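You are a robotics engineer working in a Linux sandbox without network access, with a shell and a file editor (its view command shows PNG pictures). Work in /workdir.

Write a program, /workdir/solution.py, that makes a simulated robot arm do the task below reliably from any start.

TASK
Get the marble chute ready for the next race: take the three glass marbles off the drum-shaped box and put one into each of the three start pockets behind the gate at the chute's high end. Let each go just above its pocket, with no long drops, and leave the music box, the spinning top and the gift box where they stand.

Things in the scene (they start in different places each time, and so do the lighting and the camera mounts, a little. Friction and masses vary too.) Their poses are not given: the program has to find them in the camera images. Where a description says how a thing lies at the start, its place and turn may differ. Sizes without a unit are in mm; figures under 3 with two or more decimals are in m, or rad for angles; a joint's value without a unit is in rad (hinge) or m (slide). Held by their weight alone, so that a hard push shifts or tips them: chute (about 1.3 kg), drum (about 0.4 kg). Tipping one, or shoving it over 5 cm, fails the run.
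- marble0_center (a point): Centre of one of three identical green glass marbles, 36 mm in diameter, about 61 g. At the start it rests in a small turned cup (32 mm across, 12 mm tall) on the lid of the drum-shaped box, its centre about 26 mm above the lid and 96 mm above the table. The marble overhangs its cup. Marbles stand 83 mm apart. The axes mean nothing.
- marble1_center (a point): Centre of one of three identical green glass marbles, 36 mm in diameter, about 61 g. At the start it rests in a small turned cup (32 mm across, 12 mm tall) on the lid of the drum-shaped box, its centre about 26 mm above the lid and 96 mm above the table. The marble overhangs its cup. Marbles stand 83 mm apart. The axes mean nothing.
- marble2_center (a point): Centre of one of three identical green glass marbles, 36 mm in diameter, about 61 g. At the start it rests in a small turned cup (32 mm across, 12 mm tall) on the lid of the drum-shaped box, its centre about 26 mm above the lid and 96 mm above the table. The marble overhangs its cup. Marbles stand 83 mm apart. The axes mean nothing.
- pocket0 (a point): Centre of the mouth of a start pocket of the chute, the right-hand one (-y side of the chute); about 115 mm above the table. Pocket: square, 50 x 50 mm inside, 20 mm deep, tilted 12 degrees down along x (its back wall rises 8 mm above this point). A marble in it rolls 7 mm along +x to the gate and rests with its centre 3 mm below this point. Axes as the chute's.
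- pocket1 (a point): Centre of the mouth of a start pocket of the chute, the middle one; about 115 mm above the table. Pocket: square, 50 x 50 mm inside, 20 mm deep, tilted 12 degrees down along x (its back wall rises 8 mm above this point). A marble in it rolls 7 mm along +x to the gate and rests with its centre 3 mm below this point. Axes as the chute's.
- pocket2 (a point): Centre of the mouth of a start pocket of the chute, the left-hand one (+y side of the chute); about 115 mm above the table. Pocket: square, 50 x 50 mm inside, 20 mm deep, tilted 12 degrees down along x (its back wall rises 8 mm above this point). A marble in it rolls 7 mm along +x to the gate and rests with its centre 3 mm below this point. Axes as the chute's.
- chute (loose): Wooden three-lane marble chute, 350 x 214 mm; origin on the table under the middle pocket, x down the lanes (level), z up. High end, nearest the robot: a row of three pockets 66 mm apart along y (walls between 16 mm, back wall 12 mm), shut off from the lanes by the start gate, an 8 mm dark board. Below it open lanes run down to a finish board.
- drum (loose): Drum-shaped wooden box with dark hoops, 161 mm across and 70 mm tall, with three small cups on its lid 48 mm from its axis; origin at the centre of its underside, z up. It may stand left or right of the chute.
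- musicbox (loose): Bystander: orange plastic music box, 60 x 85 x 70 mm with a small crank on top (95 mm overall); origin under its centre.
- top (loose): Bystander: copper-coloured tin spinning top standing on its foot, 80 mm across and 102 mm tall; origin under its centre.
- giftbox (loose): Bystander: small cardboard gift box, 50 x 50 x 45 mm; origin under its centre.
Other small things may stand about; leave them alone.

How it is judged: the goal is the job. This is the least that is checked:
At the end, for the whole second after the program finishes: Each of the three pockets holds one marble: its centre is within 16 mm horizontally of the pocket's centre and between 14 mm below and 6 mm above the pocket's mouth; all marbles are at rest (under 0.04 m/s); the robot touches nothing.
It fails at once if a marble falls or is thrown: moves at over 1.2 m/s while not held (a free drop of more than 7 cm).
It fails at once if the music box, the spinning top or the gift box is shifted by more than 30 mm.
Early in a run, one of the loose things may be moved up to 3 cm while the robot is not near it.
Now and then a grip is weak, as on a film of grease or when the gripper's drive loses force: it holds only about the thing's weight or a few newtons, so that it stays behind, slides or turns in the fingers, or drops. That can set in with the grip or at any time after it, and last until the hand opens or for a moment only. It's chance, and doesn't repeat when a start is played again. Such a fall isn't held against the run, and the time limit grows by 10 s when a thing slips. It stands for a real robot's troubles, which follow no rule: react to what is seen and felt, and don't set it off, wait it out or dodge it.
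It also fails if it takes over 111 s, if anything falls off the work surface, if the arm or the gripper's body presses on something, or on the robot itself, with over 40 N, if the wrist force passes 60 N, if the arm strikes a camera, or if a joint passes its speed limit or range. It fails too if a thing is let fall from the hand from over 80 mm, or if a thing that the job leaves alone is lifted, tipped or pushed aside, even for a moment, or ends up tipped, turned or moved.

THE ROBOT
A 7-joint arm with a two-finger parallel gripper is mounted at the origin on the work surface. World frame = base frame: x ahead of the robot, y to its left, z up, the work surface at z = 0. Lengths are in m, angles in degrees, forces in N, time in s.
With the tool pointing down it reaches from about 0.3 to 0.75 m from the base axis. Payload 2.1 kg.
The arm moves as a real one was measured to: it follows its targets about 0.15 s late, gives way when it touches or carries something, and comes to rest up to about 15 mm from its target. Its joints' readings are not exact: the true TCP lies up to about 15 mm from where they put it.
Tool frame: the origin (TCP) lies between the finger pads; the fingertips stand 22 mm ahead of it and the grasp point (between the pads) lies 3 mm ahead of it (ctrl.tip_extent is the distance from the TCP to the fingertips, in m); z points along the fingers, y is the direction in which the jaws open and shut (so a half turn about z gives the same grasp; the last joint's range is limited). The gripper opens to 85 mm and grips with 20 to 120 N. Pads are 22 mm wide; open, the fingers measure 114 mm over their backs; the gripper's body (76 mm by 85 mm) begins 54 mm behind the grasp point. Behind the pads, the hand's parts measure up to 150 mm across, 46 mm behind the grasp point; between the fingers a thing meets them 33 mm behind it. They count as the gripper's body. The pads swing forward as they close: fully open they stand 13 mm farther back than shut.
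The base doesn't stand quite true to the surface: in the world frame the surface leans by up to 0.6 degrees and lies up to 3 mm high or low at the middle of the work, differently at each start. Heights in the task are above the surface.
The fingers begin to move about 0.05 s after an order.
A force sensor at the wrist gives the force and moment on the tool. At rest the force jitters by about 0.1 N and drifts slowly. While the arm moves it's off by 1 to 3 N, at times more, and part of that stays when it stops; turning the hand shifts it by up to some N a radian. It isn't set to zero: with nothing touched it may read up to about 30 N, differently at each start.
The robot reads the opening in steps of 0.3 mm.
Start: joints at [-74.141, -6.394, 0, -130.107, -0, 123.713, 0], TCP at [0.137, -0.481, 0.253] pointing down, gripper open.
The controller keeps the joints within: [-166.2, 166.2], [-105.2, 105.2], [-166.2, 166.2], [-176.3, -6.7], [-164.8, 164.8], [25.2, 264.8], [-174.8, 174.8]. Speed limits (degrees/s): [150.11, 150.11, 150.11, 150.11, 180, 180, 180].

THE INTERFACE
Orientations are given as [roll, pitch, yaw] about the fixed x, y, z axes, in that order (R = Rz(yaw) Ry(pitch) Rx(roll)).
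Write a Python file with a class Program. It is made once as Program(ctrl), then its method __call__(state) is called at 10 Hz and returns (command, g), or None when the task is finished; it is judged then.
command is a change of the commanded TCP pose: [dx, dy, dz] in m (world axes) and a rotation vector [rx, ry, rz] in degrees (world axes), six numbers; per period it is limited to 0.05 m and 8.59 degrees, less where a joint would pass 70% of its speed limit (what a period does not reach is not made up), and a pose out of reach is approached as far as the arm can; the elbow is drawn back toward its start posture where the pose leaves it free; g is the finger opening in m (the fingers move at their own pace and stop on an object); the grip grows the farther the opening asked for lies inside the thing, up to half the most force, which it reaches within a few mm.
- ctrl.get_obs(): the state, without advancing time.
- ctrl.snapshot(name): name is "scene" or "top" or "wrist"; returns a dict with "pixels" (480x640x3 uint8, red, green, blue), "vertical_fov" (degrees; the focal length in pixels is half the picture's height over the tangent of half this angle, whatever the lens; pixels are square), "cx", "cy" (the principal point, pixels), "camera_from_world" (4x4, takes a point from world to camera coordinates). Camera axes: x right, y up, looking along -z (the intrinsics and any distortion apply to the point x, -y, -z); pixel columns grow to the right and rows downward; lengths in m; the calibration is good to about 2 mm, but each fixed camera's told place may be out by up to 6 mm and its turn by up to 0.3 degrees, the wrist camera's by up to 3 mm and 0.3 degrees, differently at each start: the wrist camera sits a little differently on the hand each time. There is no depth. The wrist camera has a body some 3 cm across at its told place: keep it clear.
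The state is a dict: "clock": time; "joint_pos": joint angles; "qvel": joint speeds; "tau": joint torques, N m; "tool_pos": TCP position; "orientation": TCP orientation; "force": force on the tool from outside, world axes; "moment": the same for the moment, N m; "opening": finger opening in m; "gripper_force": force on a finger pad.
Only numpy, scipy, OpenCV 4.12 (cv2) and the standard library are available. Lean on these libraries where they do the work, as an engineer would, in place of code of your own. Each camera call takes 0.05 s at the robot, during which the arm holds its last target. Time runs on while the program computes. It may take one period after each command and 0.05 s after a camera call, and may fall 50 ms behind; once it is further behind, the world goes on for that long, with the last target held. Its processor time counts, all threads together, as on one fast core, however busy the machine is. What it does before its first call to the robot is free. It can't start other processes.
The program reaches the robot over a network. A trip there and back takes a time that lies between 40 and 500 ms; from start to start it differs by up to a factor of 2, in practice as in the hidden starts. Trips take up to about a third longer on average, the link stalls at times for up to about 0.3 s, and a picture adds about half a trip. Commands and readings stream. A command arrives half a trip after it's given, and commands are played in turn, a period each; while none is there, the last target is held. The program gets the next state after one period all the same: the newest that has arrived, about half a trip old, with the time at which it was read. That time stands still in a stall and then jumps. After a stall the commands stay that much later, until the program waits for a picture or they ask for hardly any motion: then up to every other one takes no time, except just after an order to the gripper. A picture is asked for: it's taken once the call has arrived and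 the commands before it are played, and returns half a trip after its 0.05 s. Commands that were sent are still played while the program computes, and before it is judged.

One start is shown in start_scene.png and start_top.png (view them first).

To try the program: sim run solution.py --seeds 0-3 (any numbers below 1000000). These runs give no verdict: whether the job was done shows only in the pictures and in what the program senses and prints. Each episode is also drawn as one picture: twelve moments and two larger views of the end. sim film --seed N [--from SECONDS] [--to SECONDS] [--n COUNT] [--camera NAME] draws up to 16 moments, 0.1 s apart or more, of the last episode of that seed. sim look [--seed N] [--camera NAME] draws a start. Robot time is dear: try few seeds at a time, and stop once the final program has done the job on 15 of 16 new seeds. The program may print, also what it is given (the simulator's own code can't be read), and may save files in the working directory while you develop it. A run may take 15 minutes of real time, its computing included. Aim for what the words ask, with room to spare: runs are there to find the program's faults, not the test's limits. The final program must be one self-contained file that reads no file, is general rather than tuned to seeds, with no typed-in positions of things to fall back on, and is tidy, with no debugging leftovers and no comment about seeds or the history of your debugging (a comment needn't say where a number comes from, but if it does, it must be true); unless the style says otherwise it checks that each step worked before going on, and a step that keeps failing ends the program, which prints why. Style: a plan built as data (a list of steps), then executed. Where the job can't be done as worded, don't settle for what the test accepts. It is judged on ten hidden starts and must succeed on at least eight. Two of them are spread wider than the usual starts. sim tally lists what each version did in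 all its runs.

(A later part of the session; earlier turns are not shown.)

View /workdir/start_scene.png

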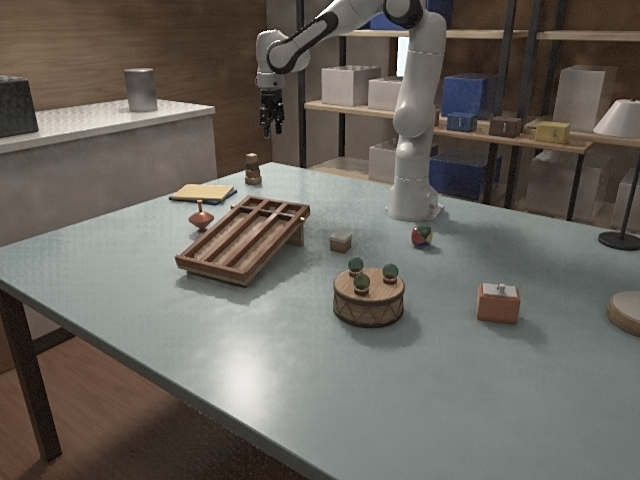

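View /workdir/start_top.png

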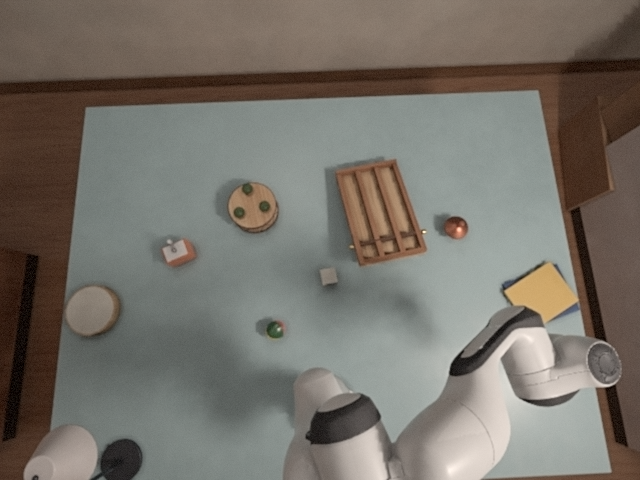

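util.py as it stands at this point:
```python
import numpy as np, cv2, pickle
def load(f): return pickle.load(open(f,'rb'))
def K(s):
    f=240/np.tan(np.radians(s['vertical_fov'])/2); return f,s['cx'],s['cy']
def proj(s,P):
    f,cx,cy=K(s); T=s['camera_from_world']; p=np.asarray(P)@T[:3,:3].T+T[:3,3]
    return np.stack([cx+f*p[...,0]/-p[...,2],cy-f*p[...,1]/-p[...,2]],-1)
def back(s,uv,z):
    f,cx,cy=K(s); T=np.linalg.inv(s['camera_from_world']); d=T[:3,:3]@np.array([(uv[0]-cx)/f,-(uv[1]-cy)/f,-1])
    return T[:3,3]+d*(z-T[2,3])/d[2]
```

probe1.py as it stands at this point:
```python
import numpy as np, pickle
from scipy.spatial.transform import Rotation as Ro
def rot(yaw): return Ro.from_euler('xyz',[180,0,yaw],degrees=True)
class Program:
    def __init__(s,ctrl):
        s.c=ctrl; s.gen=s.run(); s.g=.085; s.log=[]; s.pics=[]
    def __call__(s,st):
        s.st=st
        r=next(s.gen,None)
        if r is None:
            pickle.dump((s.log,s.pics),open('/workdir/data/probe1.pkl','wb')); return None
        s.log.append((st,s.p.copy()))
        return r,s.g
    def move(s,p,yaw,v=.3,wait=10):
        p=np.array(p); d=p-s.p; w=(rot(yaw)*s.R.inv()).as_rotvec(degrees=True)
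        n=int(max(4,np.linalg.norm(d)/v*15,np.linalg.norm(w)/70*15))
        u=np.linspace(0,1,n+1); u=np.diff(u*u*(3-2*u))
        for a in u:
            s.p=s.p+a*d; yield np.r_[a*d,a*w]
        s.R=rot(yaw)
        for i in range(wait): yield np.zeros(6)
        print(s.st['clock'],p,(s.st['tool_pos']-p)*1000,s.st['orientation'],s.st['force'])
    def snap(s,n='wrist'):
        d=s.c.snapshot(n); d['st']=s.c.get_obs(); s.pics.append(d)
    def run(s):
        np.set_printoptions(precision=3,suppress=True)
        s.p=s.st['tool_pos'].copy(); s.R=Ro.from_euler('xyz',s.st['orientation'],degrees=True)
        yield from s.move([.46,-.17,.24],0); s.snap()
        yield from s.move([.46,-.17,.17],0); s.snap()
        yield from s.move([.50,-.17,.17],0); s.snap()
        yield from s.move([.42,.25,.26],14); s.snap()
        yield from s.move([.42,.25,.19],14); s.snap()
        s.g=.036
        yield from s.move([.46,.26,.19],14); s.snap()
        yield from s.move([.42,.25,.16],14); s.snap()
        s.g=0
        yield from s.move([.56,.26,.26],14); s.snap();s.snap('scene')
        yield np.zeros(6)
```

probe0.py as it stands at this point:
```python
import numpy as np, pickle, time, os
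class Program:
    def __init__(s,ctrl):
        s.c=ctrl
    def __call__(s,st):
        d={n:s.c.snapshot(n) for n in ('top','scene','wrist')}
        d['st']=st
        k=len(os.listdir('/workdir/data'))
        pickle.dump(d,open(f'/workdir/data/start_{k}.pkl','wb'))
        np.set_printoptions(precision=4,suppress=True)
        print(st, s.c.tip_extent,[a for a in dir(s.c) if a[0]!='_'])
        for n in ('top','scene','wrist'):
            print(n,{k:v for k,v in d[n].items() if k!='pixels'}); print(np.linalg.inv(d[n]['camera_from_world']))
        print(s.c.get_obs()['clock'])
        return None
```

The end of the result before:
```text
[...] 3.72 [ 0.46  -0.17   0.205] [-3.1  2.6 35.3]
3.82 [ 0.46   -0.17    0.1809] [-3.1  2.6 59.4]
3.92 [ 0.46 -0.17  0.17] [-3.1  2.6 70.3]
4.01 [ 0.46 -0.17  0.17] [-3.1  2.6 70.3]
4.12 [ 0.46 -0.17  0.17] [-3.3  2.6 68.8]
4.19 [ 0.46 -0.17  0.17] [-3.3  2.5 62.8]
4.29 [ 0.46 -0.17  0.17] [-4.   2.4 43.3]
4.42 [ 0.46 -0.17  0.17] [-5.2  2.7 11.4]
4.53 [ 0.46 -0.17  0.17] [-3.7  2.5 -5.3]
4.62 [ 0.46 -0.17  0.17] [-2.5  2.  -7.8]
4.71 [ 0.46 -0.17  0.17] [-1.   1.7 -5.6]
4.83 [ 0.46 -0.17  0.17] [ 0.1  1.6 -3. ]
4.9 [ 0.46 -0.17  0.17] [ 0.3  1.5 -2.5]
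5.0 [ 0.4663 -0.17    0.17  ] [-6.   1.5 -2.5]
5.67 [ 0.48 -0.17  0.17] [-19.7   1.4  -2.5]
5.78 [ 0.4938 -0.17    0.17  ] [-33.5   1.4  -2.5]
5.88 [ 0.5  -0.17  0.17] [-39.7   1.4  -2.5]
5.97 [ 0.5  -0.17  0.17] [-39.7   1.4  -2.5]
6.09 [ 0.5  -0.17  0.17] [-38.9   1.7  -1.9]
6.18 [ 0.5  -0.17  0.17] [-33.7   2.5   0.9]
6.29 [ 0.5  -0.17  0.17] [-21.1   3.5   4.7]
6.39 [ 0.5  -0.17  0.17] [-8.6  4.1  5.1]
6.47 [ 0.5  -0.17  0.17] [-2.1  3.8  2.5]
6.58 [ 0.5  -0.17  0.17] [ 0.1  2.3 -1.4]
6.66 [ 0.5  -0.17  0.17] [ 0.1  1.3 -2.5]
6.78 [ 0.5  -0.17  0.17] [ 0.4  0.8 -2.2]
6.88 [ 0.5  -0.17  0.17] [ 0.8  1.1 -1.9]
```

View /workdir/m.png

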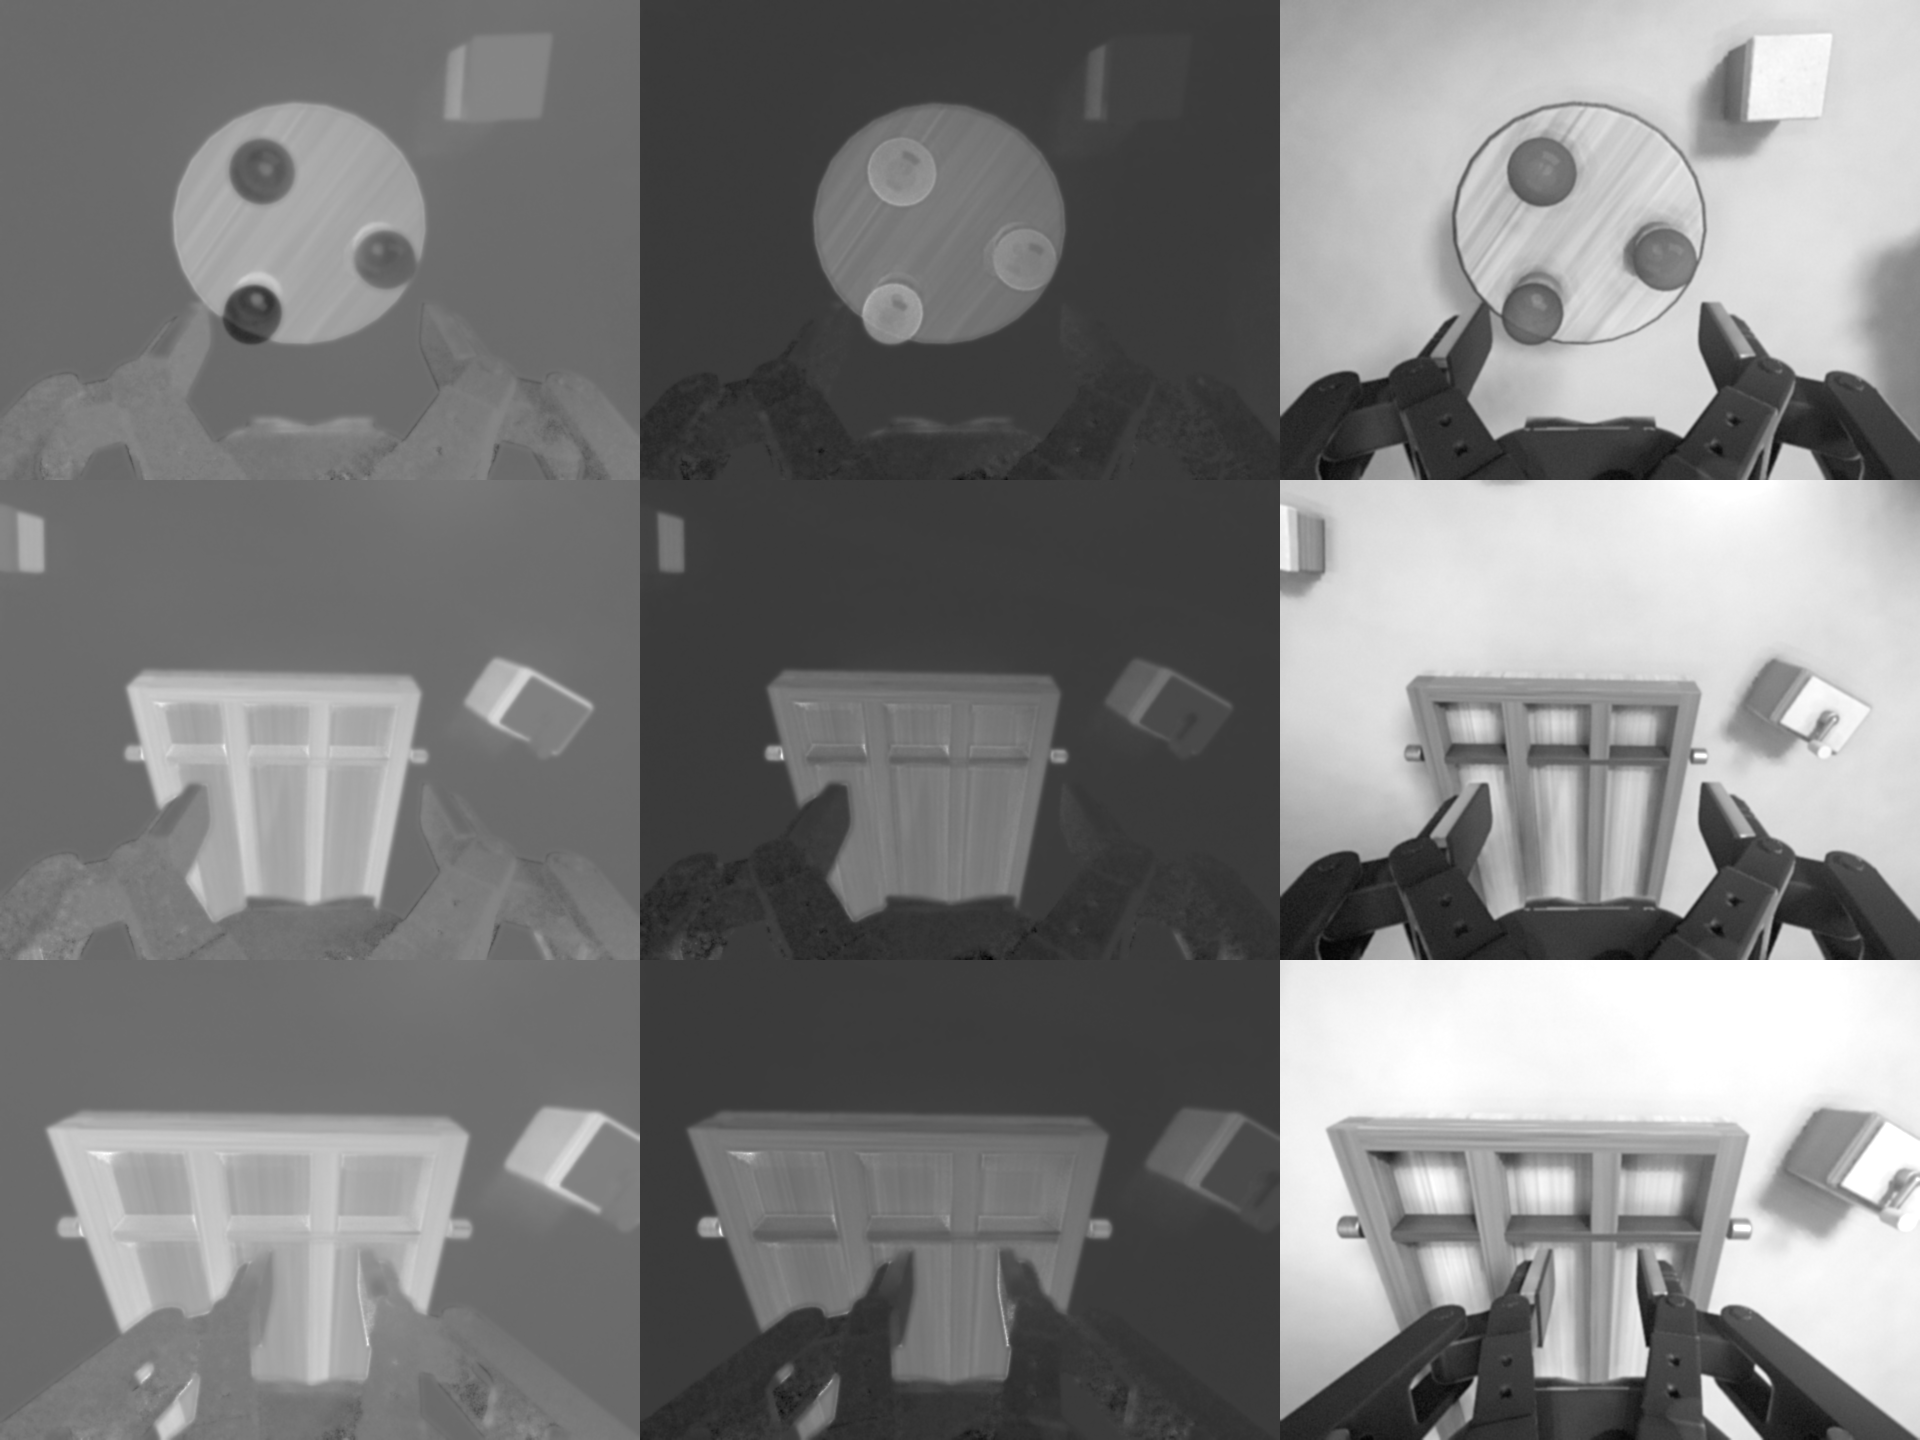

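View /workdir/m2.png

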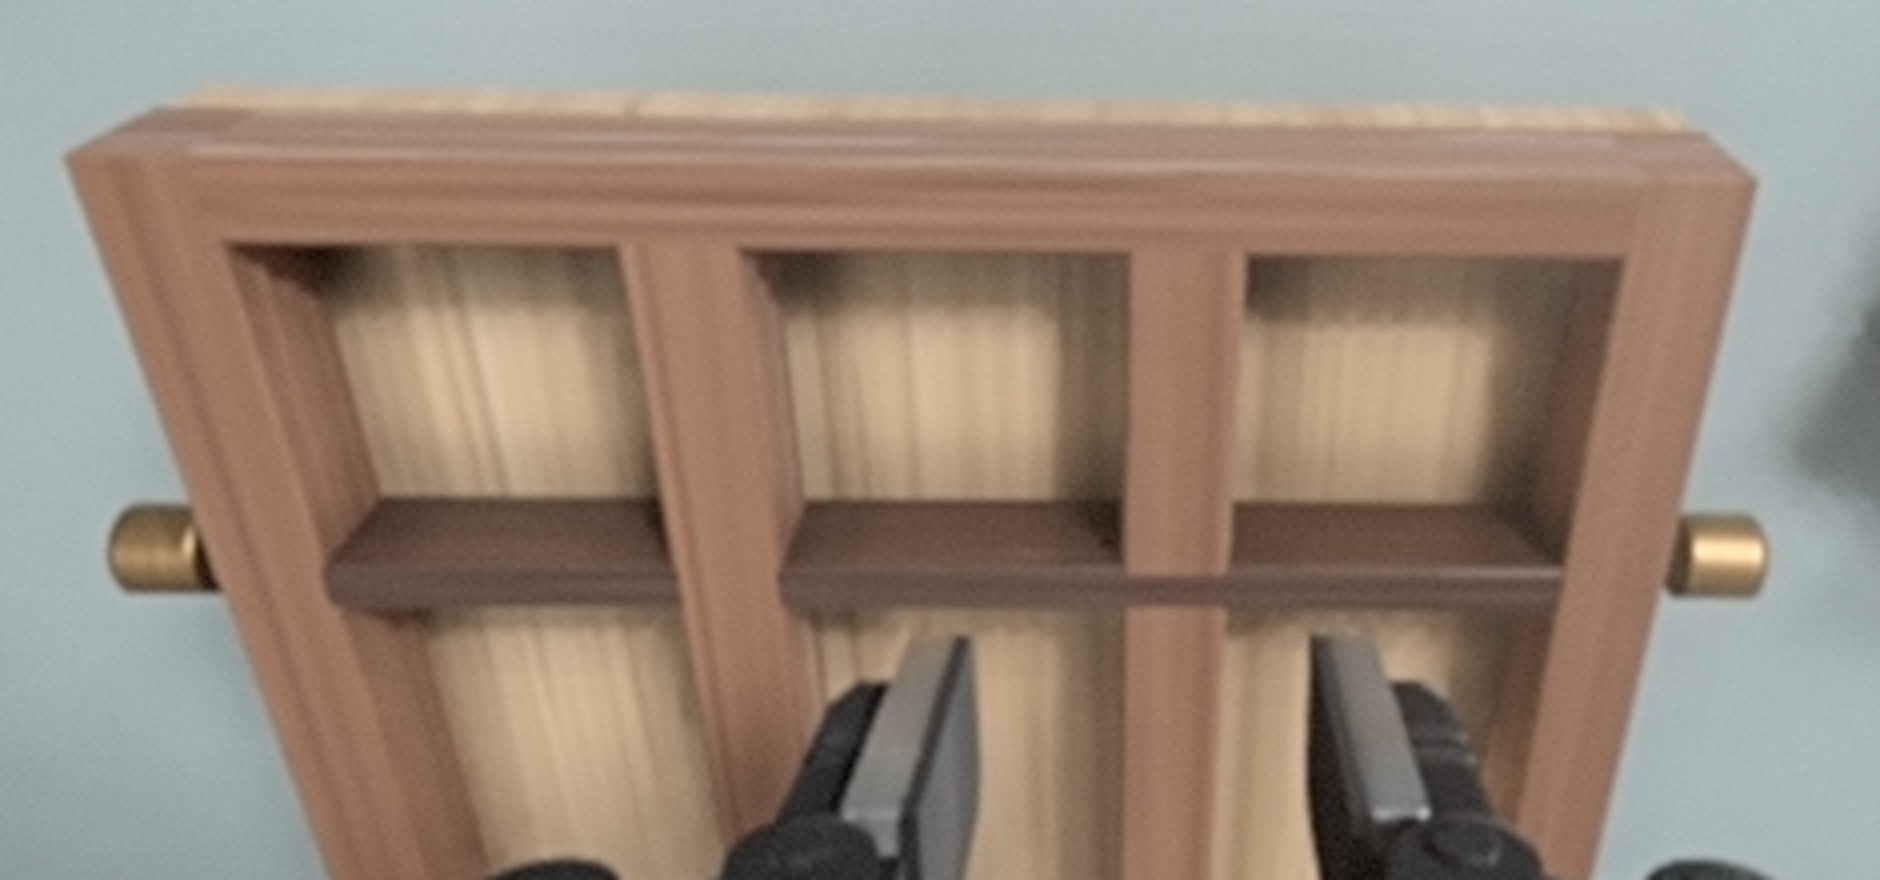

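```bash
cd /workdir; cat > part_vision.py <<'E'
"""Move three marbles from the drum into the start pockets of the marble chute.

The top camera gives a rough layout. Every grasp and release is then aimed with the
wrist camera, relative to the fingers, so that errors in the arm's readings cancel.
The job is a list of steps (make_plan); each step checks its own result, and a failed
step sends the executor back to the step named in its `retry` field.
Lengths are in m and angles in rad unless a name or comment says otherwise.
"""
import itertools
from collections import Counter
from dataclasses import dataclass

import cv2
import numpy as np
from scipy.optimize import least_squares
from scipy.spatial.transform import Rotation

# The things
MARBLE_R = 0.018
MARBLE_SPACING = 0.083
CUP_Z = 0.096               # height of a marble's centre in its cup
DRUM_R, DRUM_Z = 0.0805, 0.070
MOUTH_Z = 0.115
SLOPE = np.radians(12)
POCKET_Y = (-0.066, 0.0, 0.066)
POCKET_HALF, POCKET_DEPTH = 0.025, 0.020
GATE = 0.008
TRAY_BACK, TRAY_END, TRAY_HALF, TRAY_DEPTH = -0.037, 0.313, 0.107, 0.030

# The hand
PAD_HALF, PAD_THICKNESS = 0.011, 0.007
FULL_OPEN, PAD_SWING = 0.085, 0.013

UP = np.array([0.0, 0.0, 1.0])


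class StepFailed(Exception):
    """A step's check did not pass; the message says why."""


def unit(v):
    return v / np.linalg.norm(v, axis=-1, keepdims=True)


def grid(*axes):
    return np.stack(np.meshgrid(*axes, indexing="ij"), -1).reshape(-1, len(axes))


# ---------------------------------------------------------------- pictures

class View:
    """A picture with its camera model and the colour measures used on it."""

    def __init__(self, shot, shift=(0.0, 0.0, 0.0)):
        pose = np.linalg.inv(shot["camera_from_world"])
        self.axes = pose[:3, :3] * [1, -1, -1]
        self.origin = pose[:3, 3] + shift
        self.centre = np.array([shot["cx"], shot["cy"]])
        self.focal = len(shot["pixels"]) / 2 / np.tan(np.radians(shot["vertical_fov"]) / 2)
        smooth = cv2.GaussianBlur(shot["pixels"].astype(np.float32), (0, 0), 0.8)
        r, g, b = cv2.split(cv2.log(smooth + 4))
        self.brightness = cv2.cvtColor(smooth, cv2.COLOR_RGB2GRAY)
        self.green = g - (r + b) / 2
        self.warmth = r - b

    def project(self, points):
        local = (points - self.origin) @ self.axes
        return self.centre + self.focal * local[..., :2] / local[..., 2:]

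    def rays(self, pixels):
        xy = (np.asarray(pixels) - self.centre) / self.focal
        return unit(np.concatenate([xy, np.ones_like(xy[..., :1])], -1) @ self.axes.T)

    def at_height(self, pixels, z):
        rays = self.rays(pixels)
        return self.origin + rays * (z - self.origin[2]) / rays[..., 2:]


def sample(image, pixels, outside=0.0):
    """Bilinear samples of an image at an (n, m, 2) array of pixel positions."""
    return cv2.remap(image, pixels.astype(np.float32), None, cv2.INTER_LINEAR,
                     borderMode=cv2.BORDER_CONSTANT, borderValue=outside)


def find_edges(image, pixels, normals, reach):
    """Steepest rise of the image along each normal: its place and its slope per pixel."""
    offsets = np.arange(-reach - 1, reach + 1.1, 0.5)
    profile = sample(image, pixels[:, None] + offsets[:, None] * normals[:, None], np.nan)
    slope = np.nan_to_num(profile[:, 2:] - profile[:, :-2])
    rows, best = np.arange(len(slope)), slope[:, 1:-1].argmax(1) + 1
    before, peak, after = (slope[rows, best + k] for k in (-1, 0, 1))
    vertex = np.clip((after - before) / np.maximum(4 * peak - 2 * before - 2 * after, 1e-6), -1, 1)
    return pixels + (offsets[best + 1] + 0.5 * vertex)[:, None] * normals, peak


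def edge(start, end, rising, count):
    """Points on a model edge, each with the edge's direction and its brighter side."""
    points = np.linspace(start, end, count)
    along = unit(np.subtract(end, start))
    return np.stack([points, np.tile(along, (count, 1)), np.tile(rising, (count, 1))], 1)


def fit_edges(view, groups, place, params, reach):
    """Fit `params` so that the model edges, put in the world by `place`, lie on picture edges.

    `groups` holds (edges, image, least slope). Returns the parameters and, for each
    group, how many of its points ended up on an edge.
    """
    model, found, normals, owner = [], [], [], []
    for k, (edges, image, least) in enumerate(groups):
        points = edges[:, 0]
        pixels, ahead, aside = (view.project(place(params, points + 0.001 * d))
                                for d in (0, edges[:, 1], edges[:, 2]))
        normal = unit(ahead - pixels)[:, ::-1] * [1, -1]
        normal *= np.sign(np.sum(normal * (aside - pixels), 1, keepdims=True))
        hits, slope = find_edges(image, pixels, normal, reach)
        keep = slope > least
        model.append(points[keep])
        found.append(hits[keep])
        normals.append(normal[keep])
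        owner.append(np.full(keep.sum(), k))
    model, found, normals, owner = map(np.concatenate, (model, found, normals, owner))
    if len(model) < 3 * len(params):
        return params, np.zeros(len(groups), int)

    def misfit(p):
        return np.sum((view.project(place(p, model)) - found) * normals, 1)

    for loss in ("soft_l1", "cauchy"):
        params = least_squares(misfit, params, loss=loss, x_scale=0.01, max_nfev=20).x
    return params, np.bincount(owner[np.abs(misfit(params)) < 1.5], minlength=len(groups))


# ---------------------------------------------------------------- marbles

def green_blobs(view, min_area):
    """Centres and radii, in pixels, of the green patches in a picture."""
    mask = ((view.green > 0.16) & (view.brightness > 15)).astype(np.uint8)
    contours, _ = cv2.findContours(mask, cv2.RETR_EXTERNAL, cv2.CHAIN_APPROX_SIMPLE)
    circles = (cv2.minEnclosingCircle(c) for c in contours if cv2.contourArea(c) >= min_area)
    return [(np.array(centre), radius) for centre, radius in circles]


def fit_marble(view, pixel, radius):
    """Centre of the marble outlined near a circle of the picture, or None if there is none."""
    angles = np.linspace(0, 2 * np.pi, 90, endpoint=False)
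    outward = np.c_[np.cos(angles), np.sin(angles)]
    rim, slope = find_edges(view.green, pixel + radius * outward, -outward, max(4, 0.25 * radius))
    rays = view.rays(rim[slope > 0.03])
    if len(rays) < 30:
        return None

    def misfit(centre):
        offset = centre - view.origin
        distance = np.linalg.norm(offset)
        return (np.linalg.norm(np.cross(rays, offset), axis=1) - MARBLE_R) * view.focal / distance

    centre = view.origin + view.rays(pixel) * MARBLE_R * view.focal / radius
    for loss in ("soft_l1", "cauchy"):
        centre = least_squares(misfit, centre, loss=loss, f_scale=0.5, x_scale=0.01, max_nfev=25).x
    return centre if np.sum(np.abs(misfit(centre)) < 1.0) >= 36 else None


def marbles_in(view):
    """Centres of the marbles in a wrist picture; their known size gives the distance."""
    fits = (fit_marble(view, *blob) for blob in green_blobs(view, 250))
    return [centre for centre in fits if centre is not None]


def marbles_on_drum(view):
    """The three green spots of a top picture that stand as the drum's cups do."""
    spots = [view.at_height(pixel, CUP_Z) for pixel, radius in green_blobs(view, 20) if radius < 9]

    def misfit(trio):
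        return max(abs(np.linalg.norm(a - b) - MARBLE_SPACING)
                   for a, b in itertools.combinations(trio, 2))

    trio = min(itertools.combinations(spots, 3), key=misfit, default=None)
    if trio is None or misfit(trio) > 0.015:
        raise StepFailed("the three marbles are not in the top picture")
    return list(trio)


# ---------------------------------------------------------------- the chute
# A chute pose is (x, y, z, yaw) of the middle pocket's mouth. Tray coordinates run
# down the lanes, across them and out of the plane of the walls' tops.

TILT = Rotation.from_euler("y", SLOPE).as_matrix()


def on_tray(pose, points):
    """Tray coordinates to world coordinates; `pose` may be a stack of poses."""
    x, y, z = np.moveaxis(np.asarray(points) @ TILT.T, -1, 0)
    px, py, pz, yaw = pose if np.ndim(pose) == 1 else pose.T[..., None]
    cos, sin = np.cos(yaw), np.sin(yaw)
    return np.stack([px + cos * x - sin * y, py + sin * x + cos * y, pz + z], -1)


def tray_outline(margin, length):
    """Points `margin` outside the tray's sides and ends, up to `length` down the lanes."""
    across = np.linspace(-0.09, 0.09, 12)
    parts = [grid(np.linspace(-0.02, length - 0.02, 12), [-TRAY_HALF - margin, TRAY_HALF + margin], [0]),
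             grid([TRAY_BACK - margin], across, [-TRAY_DEPTH if margin > 0 else 0])]
    if length >= TRAY_END:
        parts.append(grid([TRAY_END + margin], across, [0]))
    return np.concatenate(parts)


def across_lanes(x, z, rising):
    return np.concatenate([edge((x, y - 0.017, z), (x, y + 0.017, z), (rising, 0, 0), 10)
                           for y in POCKET_Y])


SIDE_EDGES = [edge((-0.033, s * TRAY_HALF, 0), (0.08, s * TRAY_HALF, 0), (0, -s, 0), 30) for s in (-1, 1)]
BACK_EDGE = edge((TRAY_BACK, -0.1, -TRAY_DEPTH), (TRAY_BACK, 0.1, -TRAY_DEPTH), (1, 0, 0), 30)
GATE_EDGES = np.concatenate([across_lanes(POCKET_HALF, -POCKET_DEPTH, -1),
                             across_lanes(POCKET_HALF + GATE, 0, 1)])
RIM_EDGE = across_lanes(-POCKET_HALF, 0, -1)


def wood_map(view):
    """+1 on wood, -1 on the table, 0 on what is dark or green."""
    wood = np.clip((view.warmth - np.percentile(view.warmth[::8, ::8], 10) - 0.28) / 0.08, -1, 1)
    return (wood * ((view.brightness > 45) & (view.green < 0.16))).astype(np.float32)


def match_outline(view, wood, poses, length):
    """The pose that best puts wood inside the tray's outline and table around it, and its score."""
    score = 0
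    for margin in (-0.016, -0.006, 0.006, 0.016):
        pixels = view.project(on_tray(poses, tray_outline(margin, length)))
        score = score - np.sign(margin) * sample(wood, pixels).mean(1) / 4
    return poses[score.argmax()], score.max()


def chute_from_top(view):
    """Rough chute pose from the top picture."""
    wood = wood_map(view)
    places = grid(np.arange(0.35, 0.86, 0.02), np.arange(-0.5, 0.51, 0.02), [0.08])
    density = sample(cv2.blur(wood, (71, 71)), view.project(places)[None])[0]
    middle = places[density.argmax()]
    shifts = np.arange(-0.06, 0.061, 0.015)
    poses = grid(middle[0] + shifts, middle[1] + shifts, [MOUTH_Z], np.radians(np.arange(-80, 81, 5)))
    poses[:, :2] -= (TRAY_BACK + TRAY_END) / 2 * np.c_[np.cos(poses[:, 3]), np.sin(poses[:, 3])]
    pose, _ = match_outline(view, wood, poses, TRAY_END)
    shifts = np.arange(-0.012, 0.0121, 0.003)
    poses = pose + grid(shifts, shifts, [0], np.radians(np.arange(-4, 4.1, 1)))
    pose, score = match_outline(view, wood, poses, TRAY_END)
    if score < 0.5:
        raise StepFailed("the chute is not in the top picture")
    return pose


def chute_from_wrist(view, guess):
    """Exact chute pose from a wrist picture of its high end."""
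    wood = wood_map(view)
    shifts = np.arange(-0.056, 0.0561, 0.007)
    poses = guess + grid(shifts, shifts, [0], np.radians([-8, -4, 0, 4, 8]))
    pose, _ = match_outline(view, wood, poses, 0.08)
    shade = cv2.log(view.brightness + 4)
    warmth = np.where(view.brightness > 45, view.warmth, np.nan).astype(np.float32)
    outline = [(edges, warmth, 0.04) for edges in (*SIDE_EDGES, BACK_EDGE)]
    inside = [(GATE_EDGES, shade, 0.08), (RIM_EDGE, shade, 0.04)]
    for groups, reach in ((outline, 25), (outline + inside, 6), (outline + inside, 3)):
        pose, hits = fit_edges(view, groups, on_tray, pose, reach)
    view.hits = hits
    if hits[:2].min() < 6 or hits[2:].sum() < 25 or abs(pose[2] - MOUTH_Z) > 0.03:
        raise StepFailed("the chute's pockets are not in the wrist picture")
    return pose


# ---------------------------------------------------------------- the hand

def wrist_camera_error(view, tool_pos, tool_axes, opening, tip):
    """Where the wrist camera really sits, less where it is told to (tool axes), from the fingertips."""
    groups = []
    for s in (-1, 1):
        y = s * opening / 2
        groups += [edge((-PAD_HALF + 0.004, y, tip), (PAD_HALF - 0.004, y, tip), (0, -s, 0), 12),
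                   edge((-PAD_HALF, y + s * 0.002, tip), (-PAD_HALF, y + s * (PAD_THICKNESS - 0.002), tip),
                        (-1, 0, 0), 6)]
    shade = cv2.log(view.brightness + 20)

    def place(error, points):
        return tool_pos + (points - error) @ tool_axes.T

    error = np.zeros(3)
    for reach in (14, 8, 3):
        error, hits = fit_edges(view, [(g, shade, 0.05) for g in groups], place, error, reach)
    view.hits = hits
    return error
E
cat > t1.py <<'E'
from util import load
from part_vision import *
import time
np.set_printoptions(precision=4,suppress=True)
log,p=load('data/probe1.pkl')
for k in (0,1):
    d=load(f'data/start_{k}.pkl'); t=time.process_time(); v=View(d['top']); print(marbles_on_drum(v),chute_from_top(v),time.process_time()-t)
    st=d['st']; v=View(d['wrist'])
    print('cam',wrist_camera_error(v,st['tool_pos'],Rotation.from_euler('xyz',st['orientation'],degrees=True).as_matrix(),st['opening'],.009),v.hits)
for s in p[:7]:
    st=s['st']; v=View(s)
    print('cam',wrist_camera_error(v,st['tool_pos'],Rotation.from_euler('xyz',st['orientation'],degrees=True).as_matrix(),st['opening'],.022-.013*(st['opening']/.085)**2),v.hits)
for s in p[:3]:
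    t=time.process_time();m=marbles_in(View(s)); print(np.array(m),[np.linalg.norm(a-b) for a,b in itertools.combinations(m,2)],time.process_time()-t)
o=[]
for s in p[3:7]:
    t=time.process_time();v=View(s); pose=chute_from_wrist(v,np.array([.39,.22,.115,.2])); print(pose,v.hits,time.process_time()-t)
    im=cv2.resize(s['pixels'][...,::-1],None,fx=2,fy=2)
    for q in v.project(on_tray(pose,np.concatenate([*SIDE_EDGES,BACK_EDGE,GATE_EDGES,RIM_EDGE])[:,0])): cv2.circle(im,tuple((q*2+1).astype(int)),1,(0,255,0),-1)
    o.append(im[250:850,:1000])
cv2.imwrite('m.png',np.vstack([np.hstack(o[:2]),np.hstack(o[2:])]))
E
python t1.py
```

View /workdir/m.png

```text
[array([ 0.4022, -0.1765,  0.096 ]), array([ 0.4517, -0.1112,  0.096 ]), array([ 0.484 , -0.1867,  0.096 ])] [0.4157 0.2533 0.115  0.2269] 0.06028923700000011
cam [-0.0025 -0.0021  0.0018] [12  6 12  6]
[array([0.5366, 0.3192, 0.096 ]), array([0.5518, 0.4023, 0.096 ]), array([0.6155, 0.3461, 0.096 ])] [ 0.6017 -0.2763  0.115  -0.2443] 0.03233180899999999
cam [-0.0027  0.0011  0.0025] [12  6 12  6]
cam [-0.0027 -0.002   0.0013] [12  6 12  6]
cam [-0.0028 -0.0019  0.0012] [12  6 12  2]
cam [-0.0027 -0.0019  0.0013] [12  6 12  6]
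cam [-0.0028 -0.0019  0.0013] [12  6 12  6]
cam [-0.0055 -0.002   0.0008] [10  2 11  1]
cam [ 0.0055 -0.0018  0.0026] [10  6 10  0]
cam [ 0.002  -0.0019  0.0016] [12  0 11  5]
[[ 0.4967 -0.2125  0.084 ]
 [ 0.4619 -0.1312  0.0815]
 [ 0.4088 -0.202   0.0855]] [np.float64(0.08843291750204577), np.float64(0.08849676658749141), np.float64(0.08857406637763006)] 0.01666446399999999
[[ 0.4959 -0.2088  0.0911]
 [ 0.4611 -0.1289  0.0896]
 [ 0.4093 -0.1989  0.0915]] [np.float64(0.08711715510005662), np.float64(0.08715063018047317), np.float64(0.08707802904439386)] 0.016408004000000087
[[ 0.4941 -0.2097  0.0917]
 [ 0.4593 -0.1301  0.0904]
 [ 0.4079 -0.1997  0.0931]] [np.float64(0.08687932812775742), np.float64(0.08674745454479853), np.float64(0.086583000447871)] 0.015532584000000016
[0.4518 0.2262 0.1176 0.2369] [24 28 30 42 28] 0.02633658799999994
[0.4501 0.2287 0.1174 0.2419] [19 15 10 19 18] 0.0364223560000001
[0.4506 0.2276 0.1172 0.2368] [26 27 30 27 21] 0.031816566000000046
[0.4495 0.2297 0.1175 0.2462] [18 12 10 17 18] 0.03513358700000002
```

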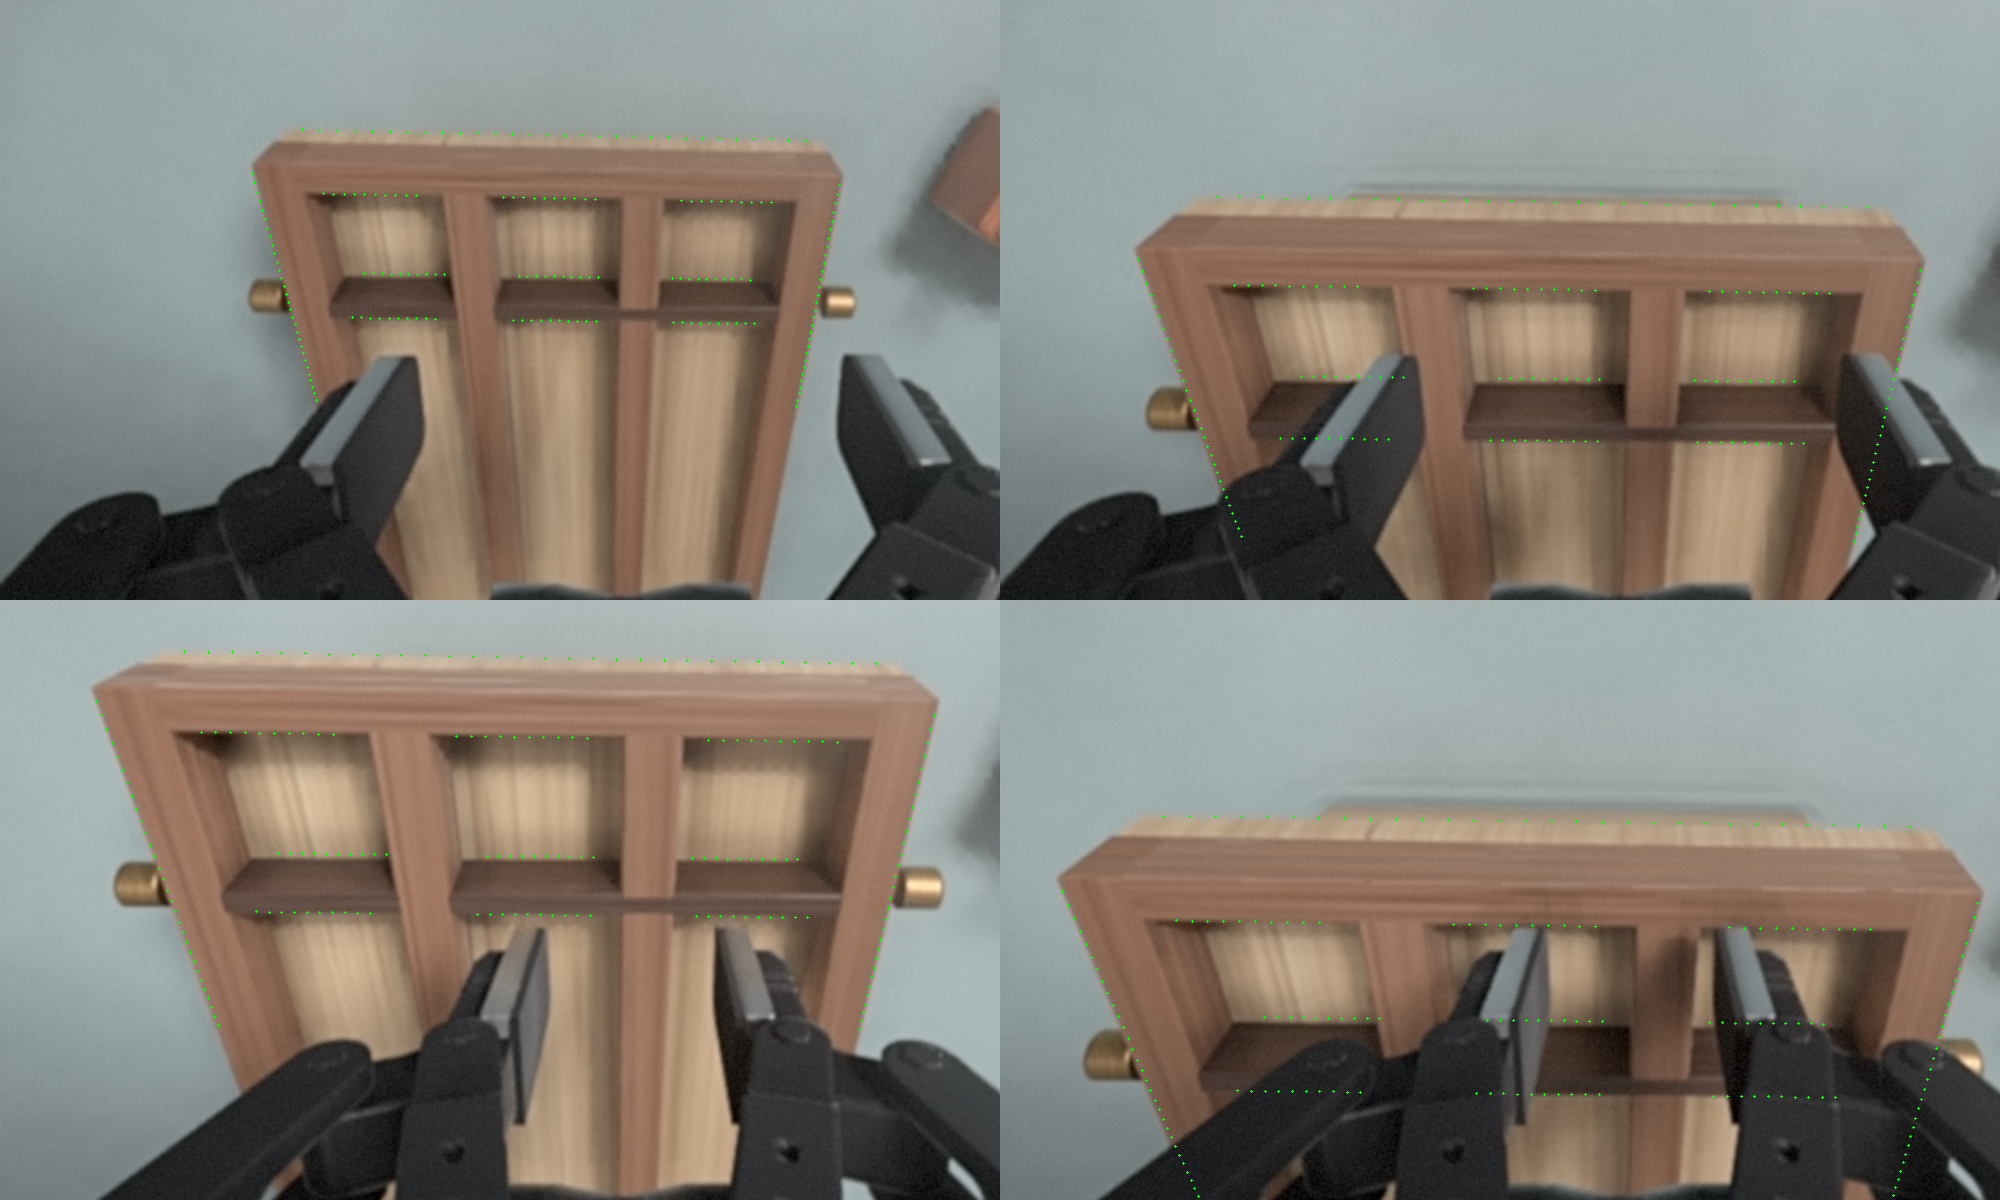

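```bash
cd /workdir; cat > t2.py <<'E'
from util import load
from part_vision import *
np.set_printoptions(precision=4,suppress=True)
log,p=load('data/probe1.pkl')
for name in ('loggreen','green','greenlin','lum','lumlin','G-R','G-Rlin'):
  print(name)
  for s in p[:3]:
    v=View(s); bl=green_blobs(v,250)
    x=s['pixels'].astype(np.float32)/255
    if 'lin' in name: x=x**2.2
    r,g,b=cv2.split(cv2.GaussianBlur(x,(0,0),.8))
    if name.startswith('green'): v.green=(g-(r+b)/2)*(12 if 'lin' not in name else 30)
    if name.startswith('lum'): v.green=-(r+g+b)
    if name.startswith('G-R'): v.green=(g-r)*10
    m=[fit_marble(v,*b) for b in bl]
    m=[a for a in m if a is not None]
    print('  ',np.array([a[2] for a in m]),np.array([np.linalg.norm(a-b) for a,b in itertools.combinations(m,2)]))
print(p[1]['pixels'][171,218:238].T)
cv2.imwrite('m.png',cv2.resize(p[1]['pixels'][120:360,200:440,::-1],None,fx=5,fy=5,interpolation=cv2.INTER_NEAREST))
E
python t2.py
```

View /workdir/m.png

```text
loggreen
   [0.084  0.0815 0.0855] [0.0884 0.0885 0.0886]
   [0.0911 0.0896 0.0915] [0.0871 0.0872 0.0871]
   [0.0917 0.0904 0.0931] [0.0869 0.0867 0.0866]
green
   [0.0832 0.0801 0.0851] [0.0884 0.0886 0.089 ]
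   [0.0911 0.0897 0.0916] [0.0869 0.087  0.0869]
   [0.0916 0.0889 0.0935] [0.0874 0.0867 0.0872]
greenlin
   [0.0835 0.0661 0.1087] [0.088  0.0934 0.1008]
   [0.0904 0.1019 0.104 ] [0.0866 0.0889 0.0821]
   [0.093  0.1034] [0.0851]
lum
   [0.0963 0.0907 0.0963] [0.0841 0.0843 0.0852]
   [0.0978 0.0956 0.0968] [0.0841 0.0838 0.0844]
   [0.0978 0.0955 0.0977] [0.0842 0.084  0.0843]
lumlin
   [0.0997 0.091  0.0986] [0.0834 0.0831 0.0852]
   [0.0995 0.0967 0.0982] [0.0834 0.083  0.0839]
   [0.0992 0.0968 0.0989] [0.0836 0.0835 0.0837]
G-R
   [0.0846 0.0851 0.0902] [0.0876 0.0887 0.0873]
   [0.09   0.0908 0.0936] [0.0869 0.0877 0.0863]
   [0.0923 0.09   0.0952] [0.0868 0.0863 0.0866]
G-Rlin
   [0.1004 0.091  0.101 ] [0.0831 0.083  0.0854]
   [0.0901 0.097  0.0993] [0.0861 0.0879 0.0837]
   [0.0998 0.0935 0.0998] [0.0844 0.0831 0.0849]
[[173 173 173 174 174 172 169 169 151 107  74  66  71  67  65  62  67  59
   61  66]
 [146 148 147 148 148 147 145 148 134  95  68  65  75  73  73  72  77  71
   72  78]
 [119 120 120 121 121 121 119 123 110  73  48  46  56  55  54  53  58  51
   53  59]]
```

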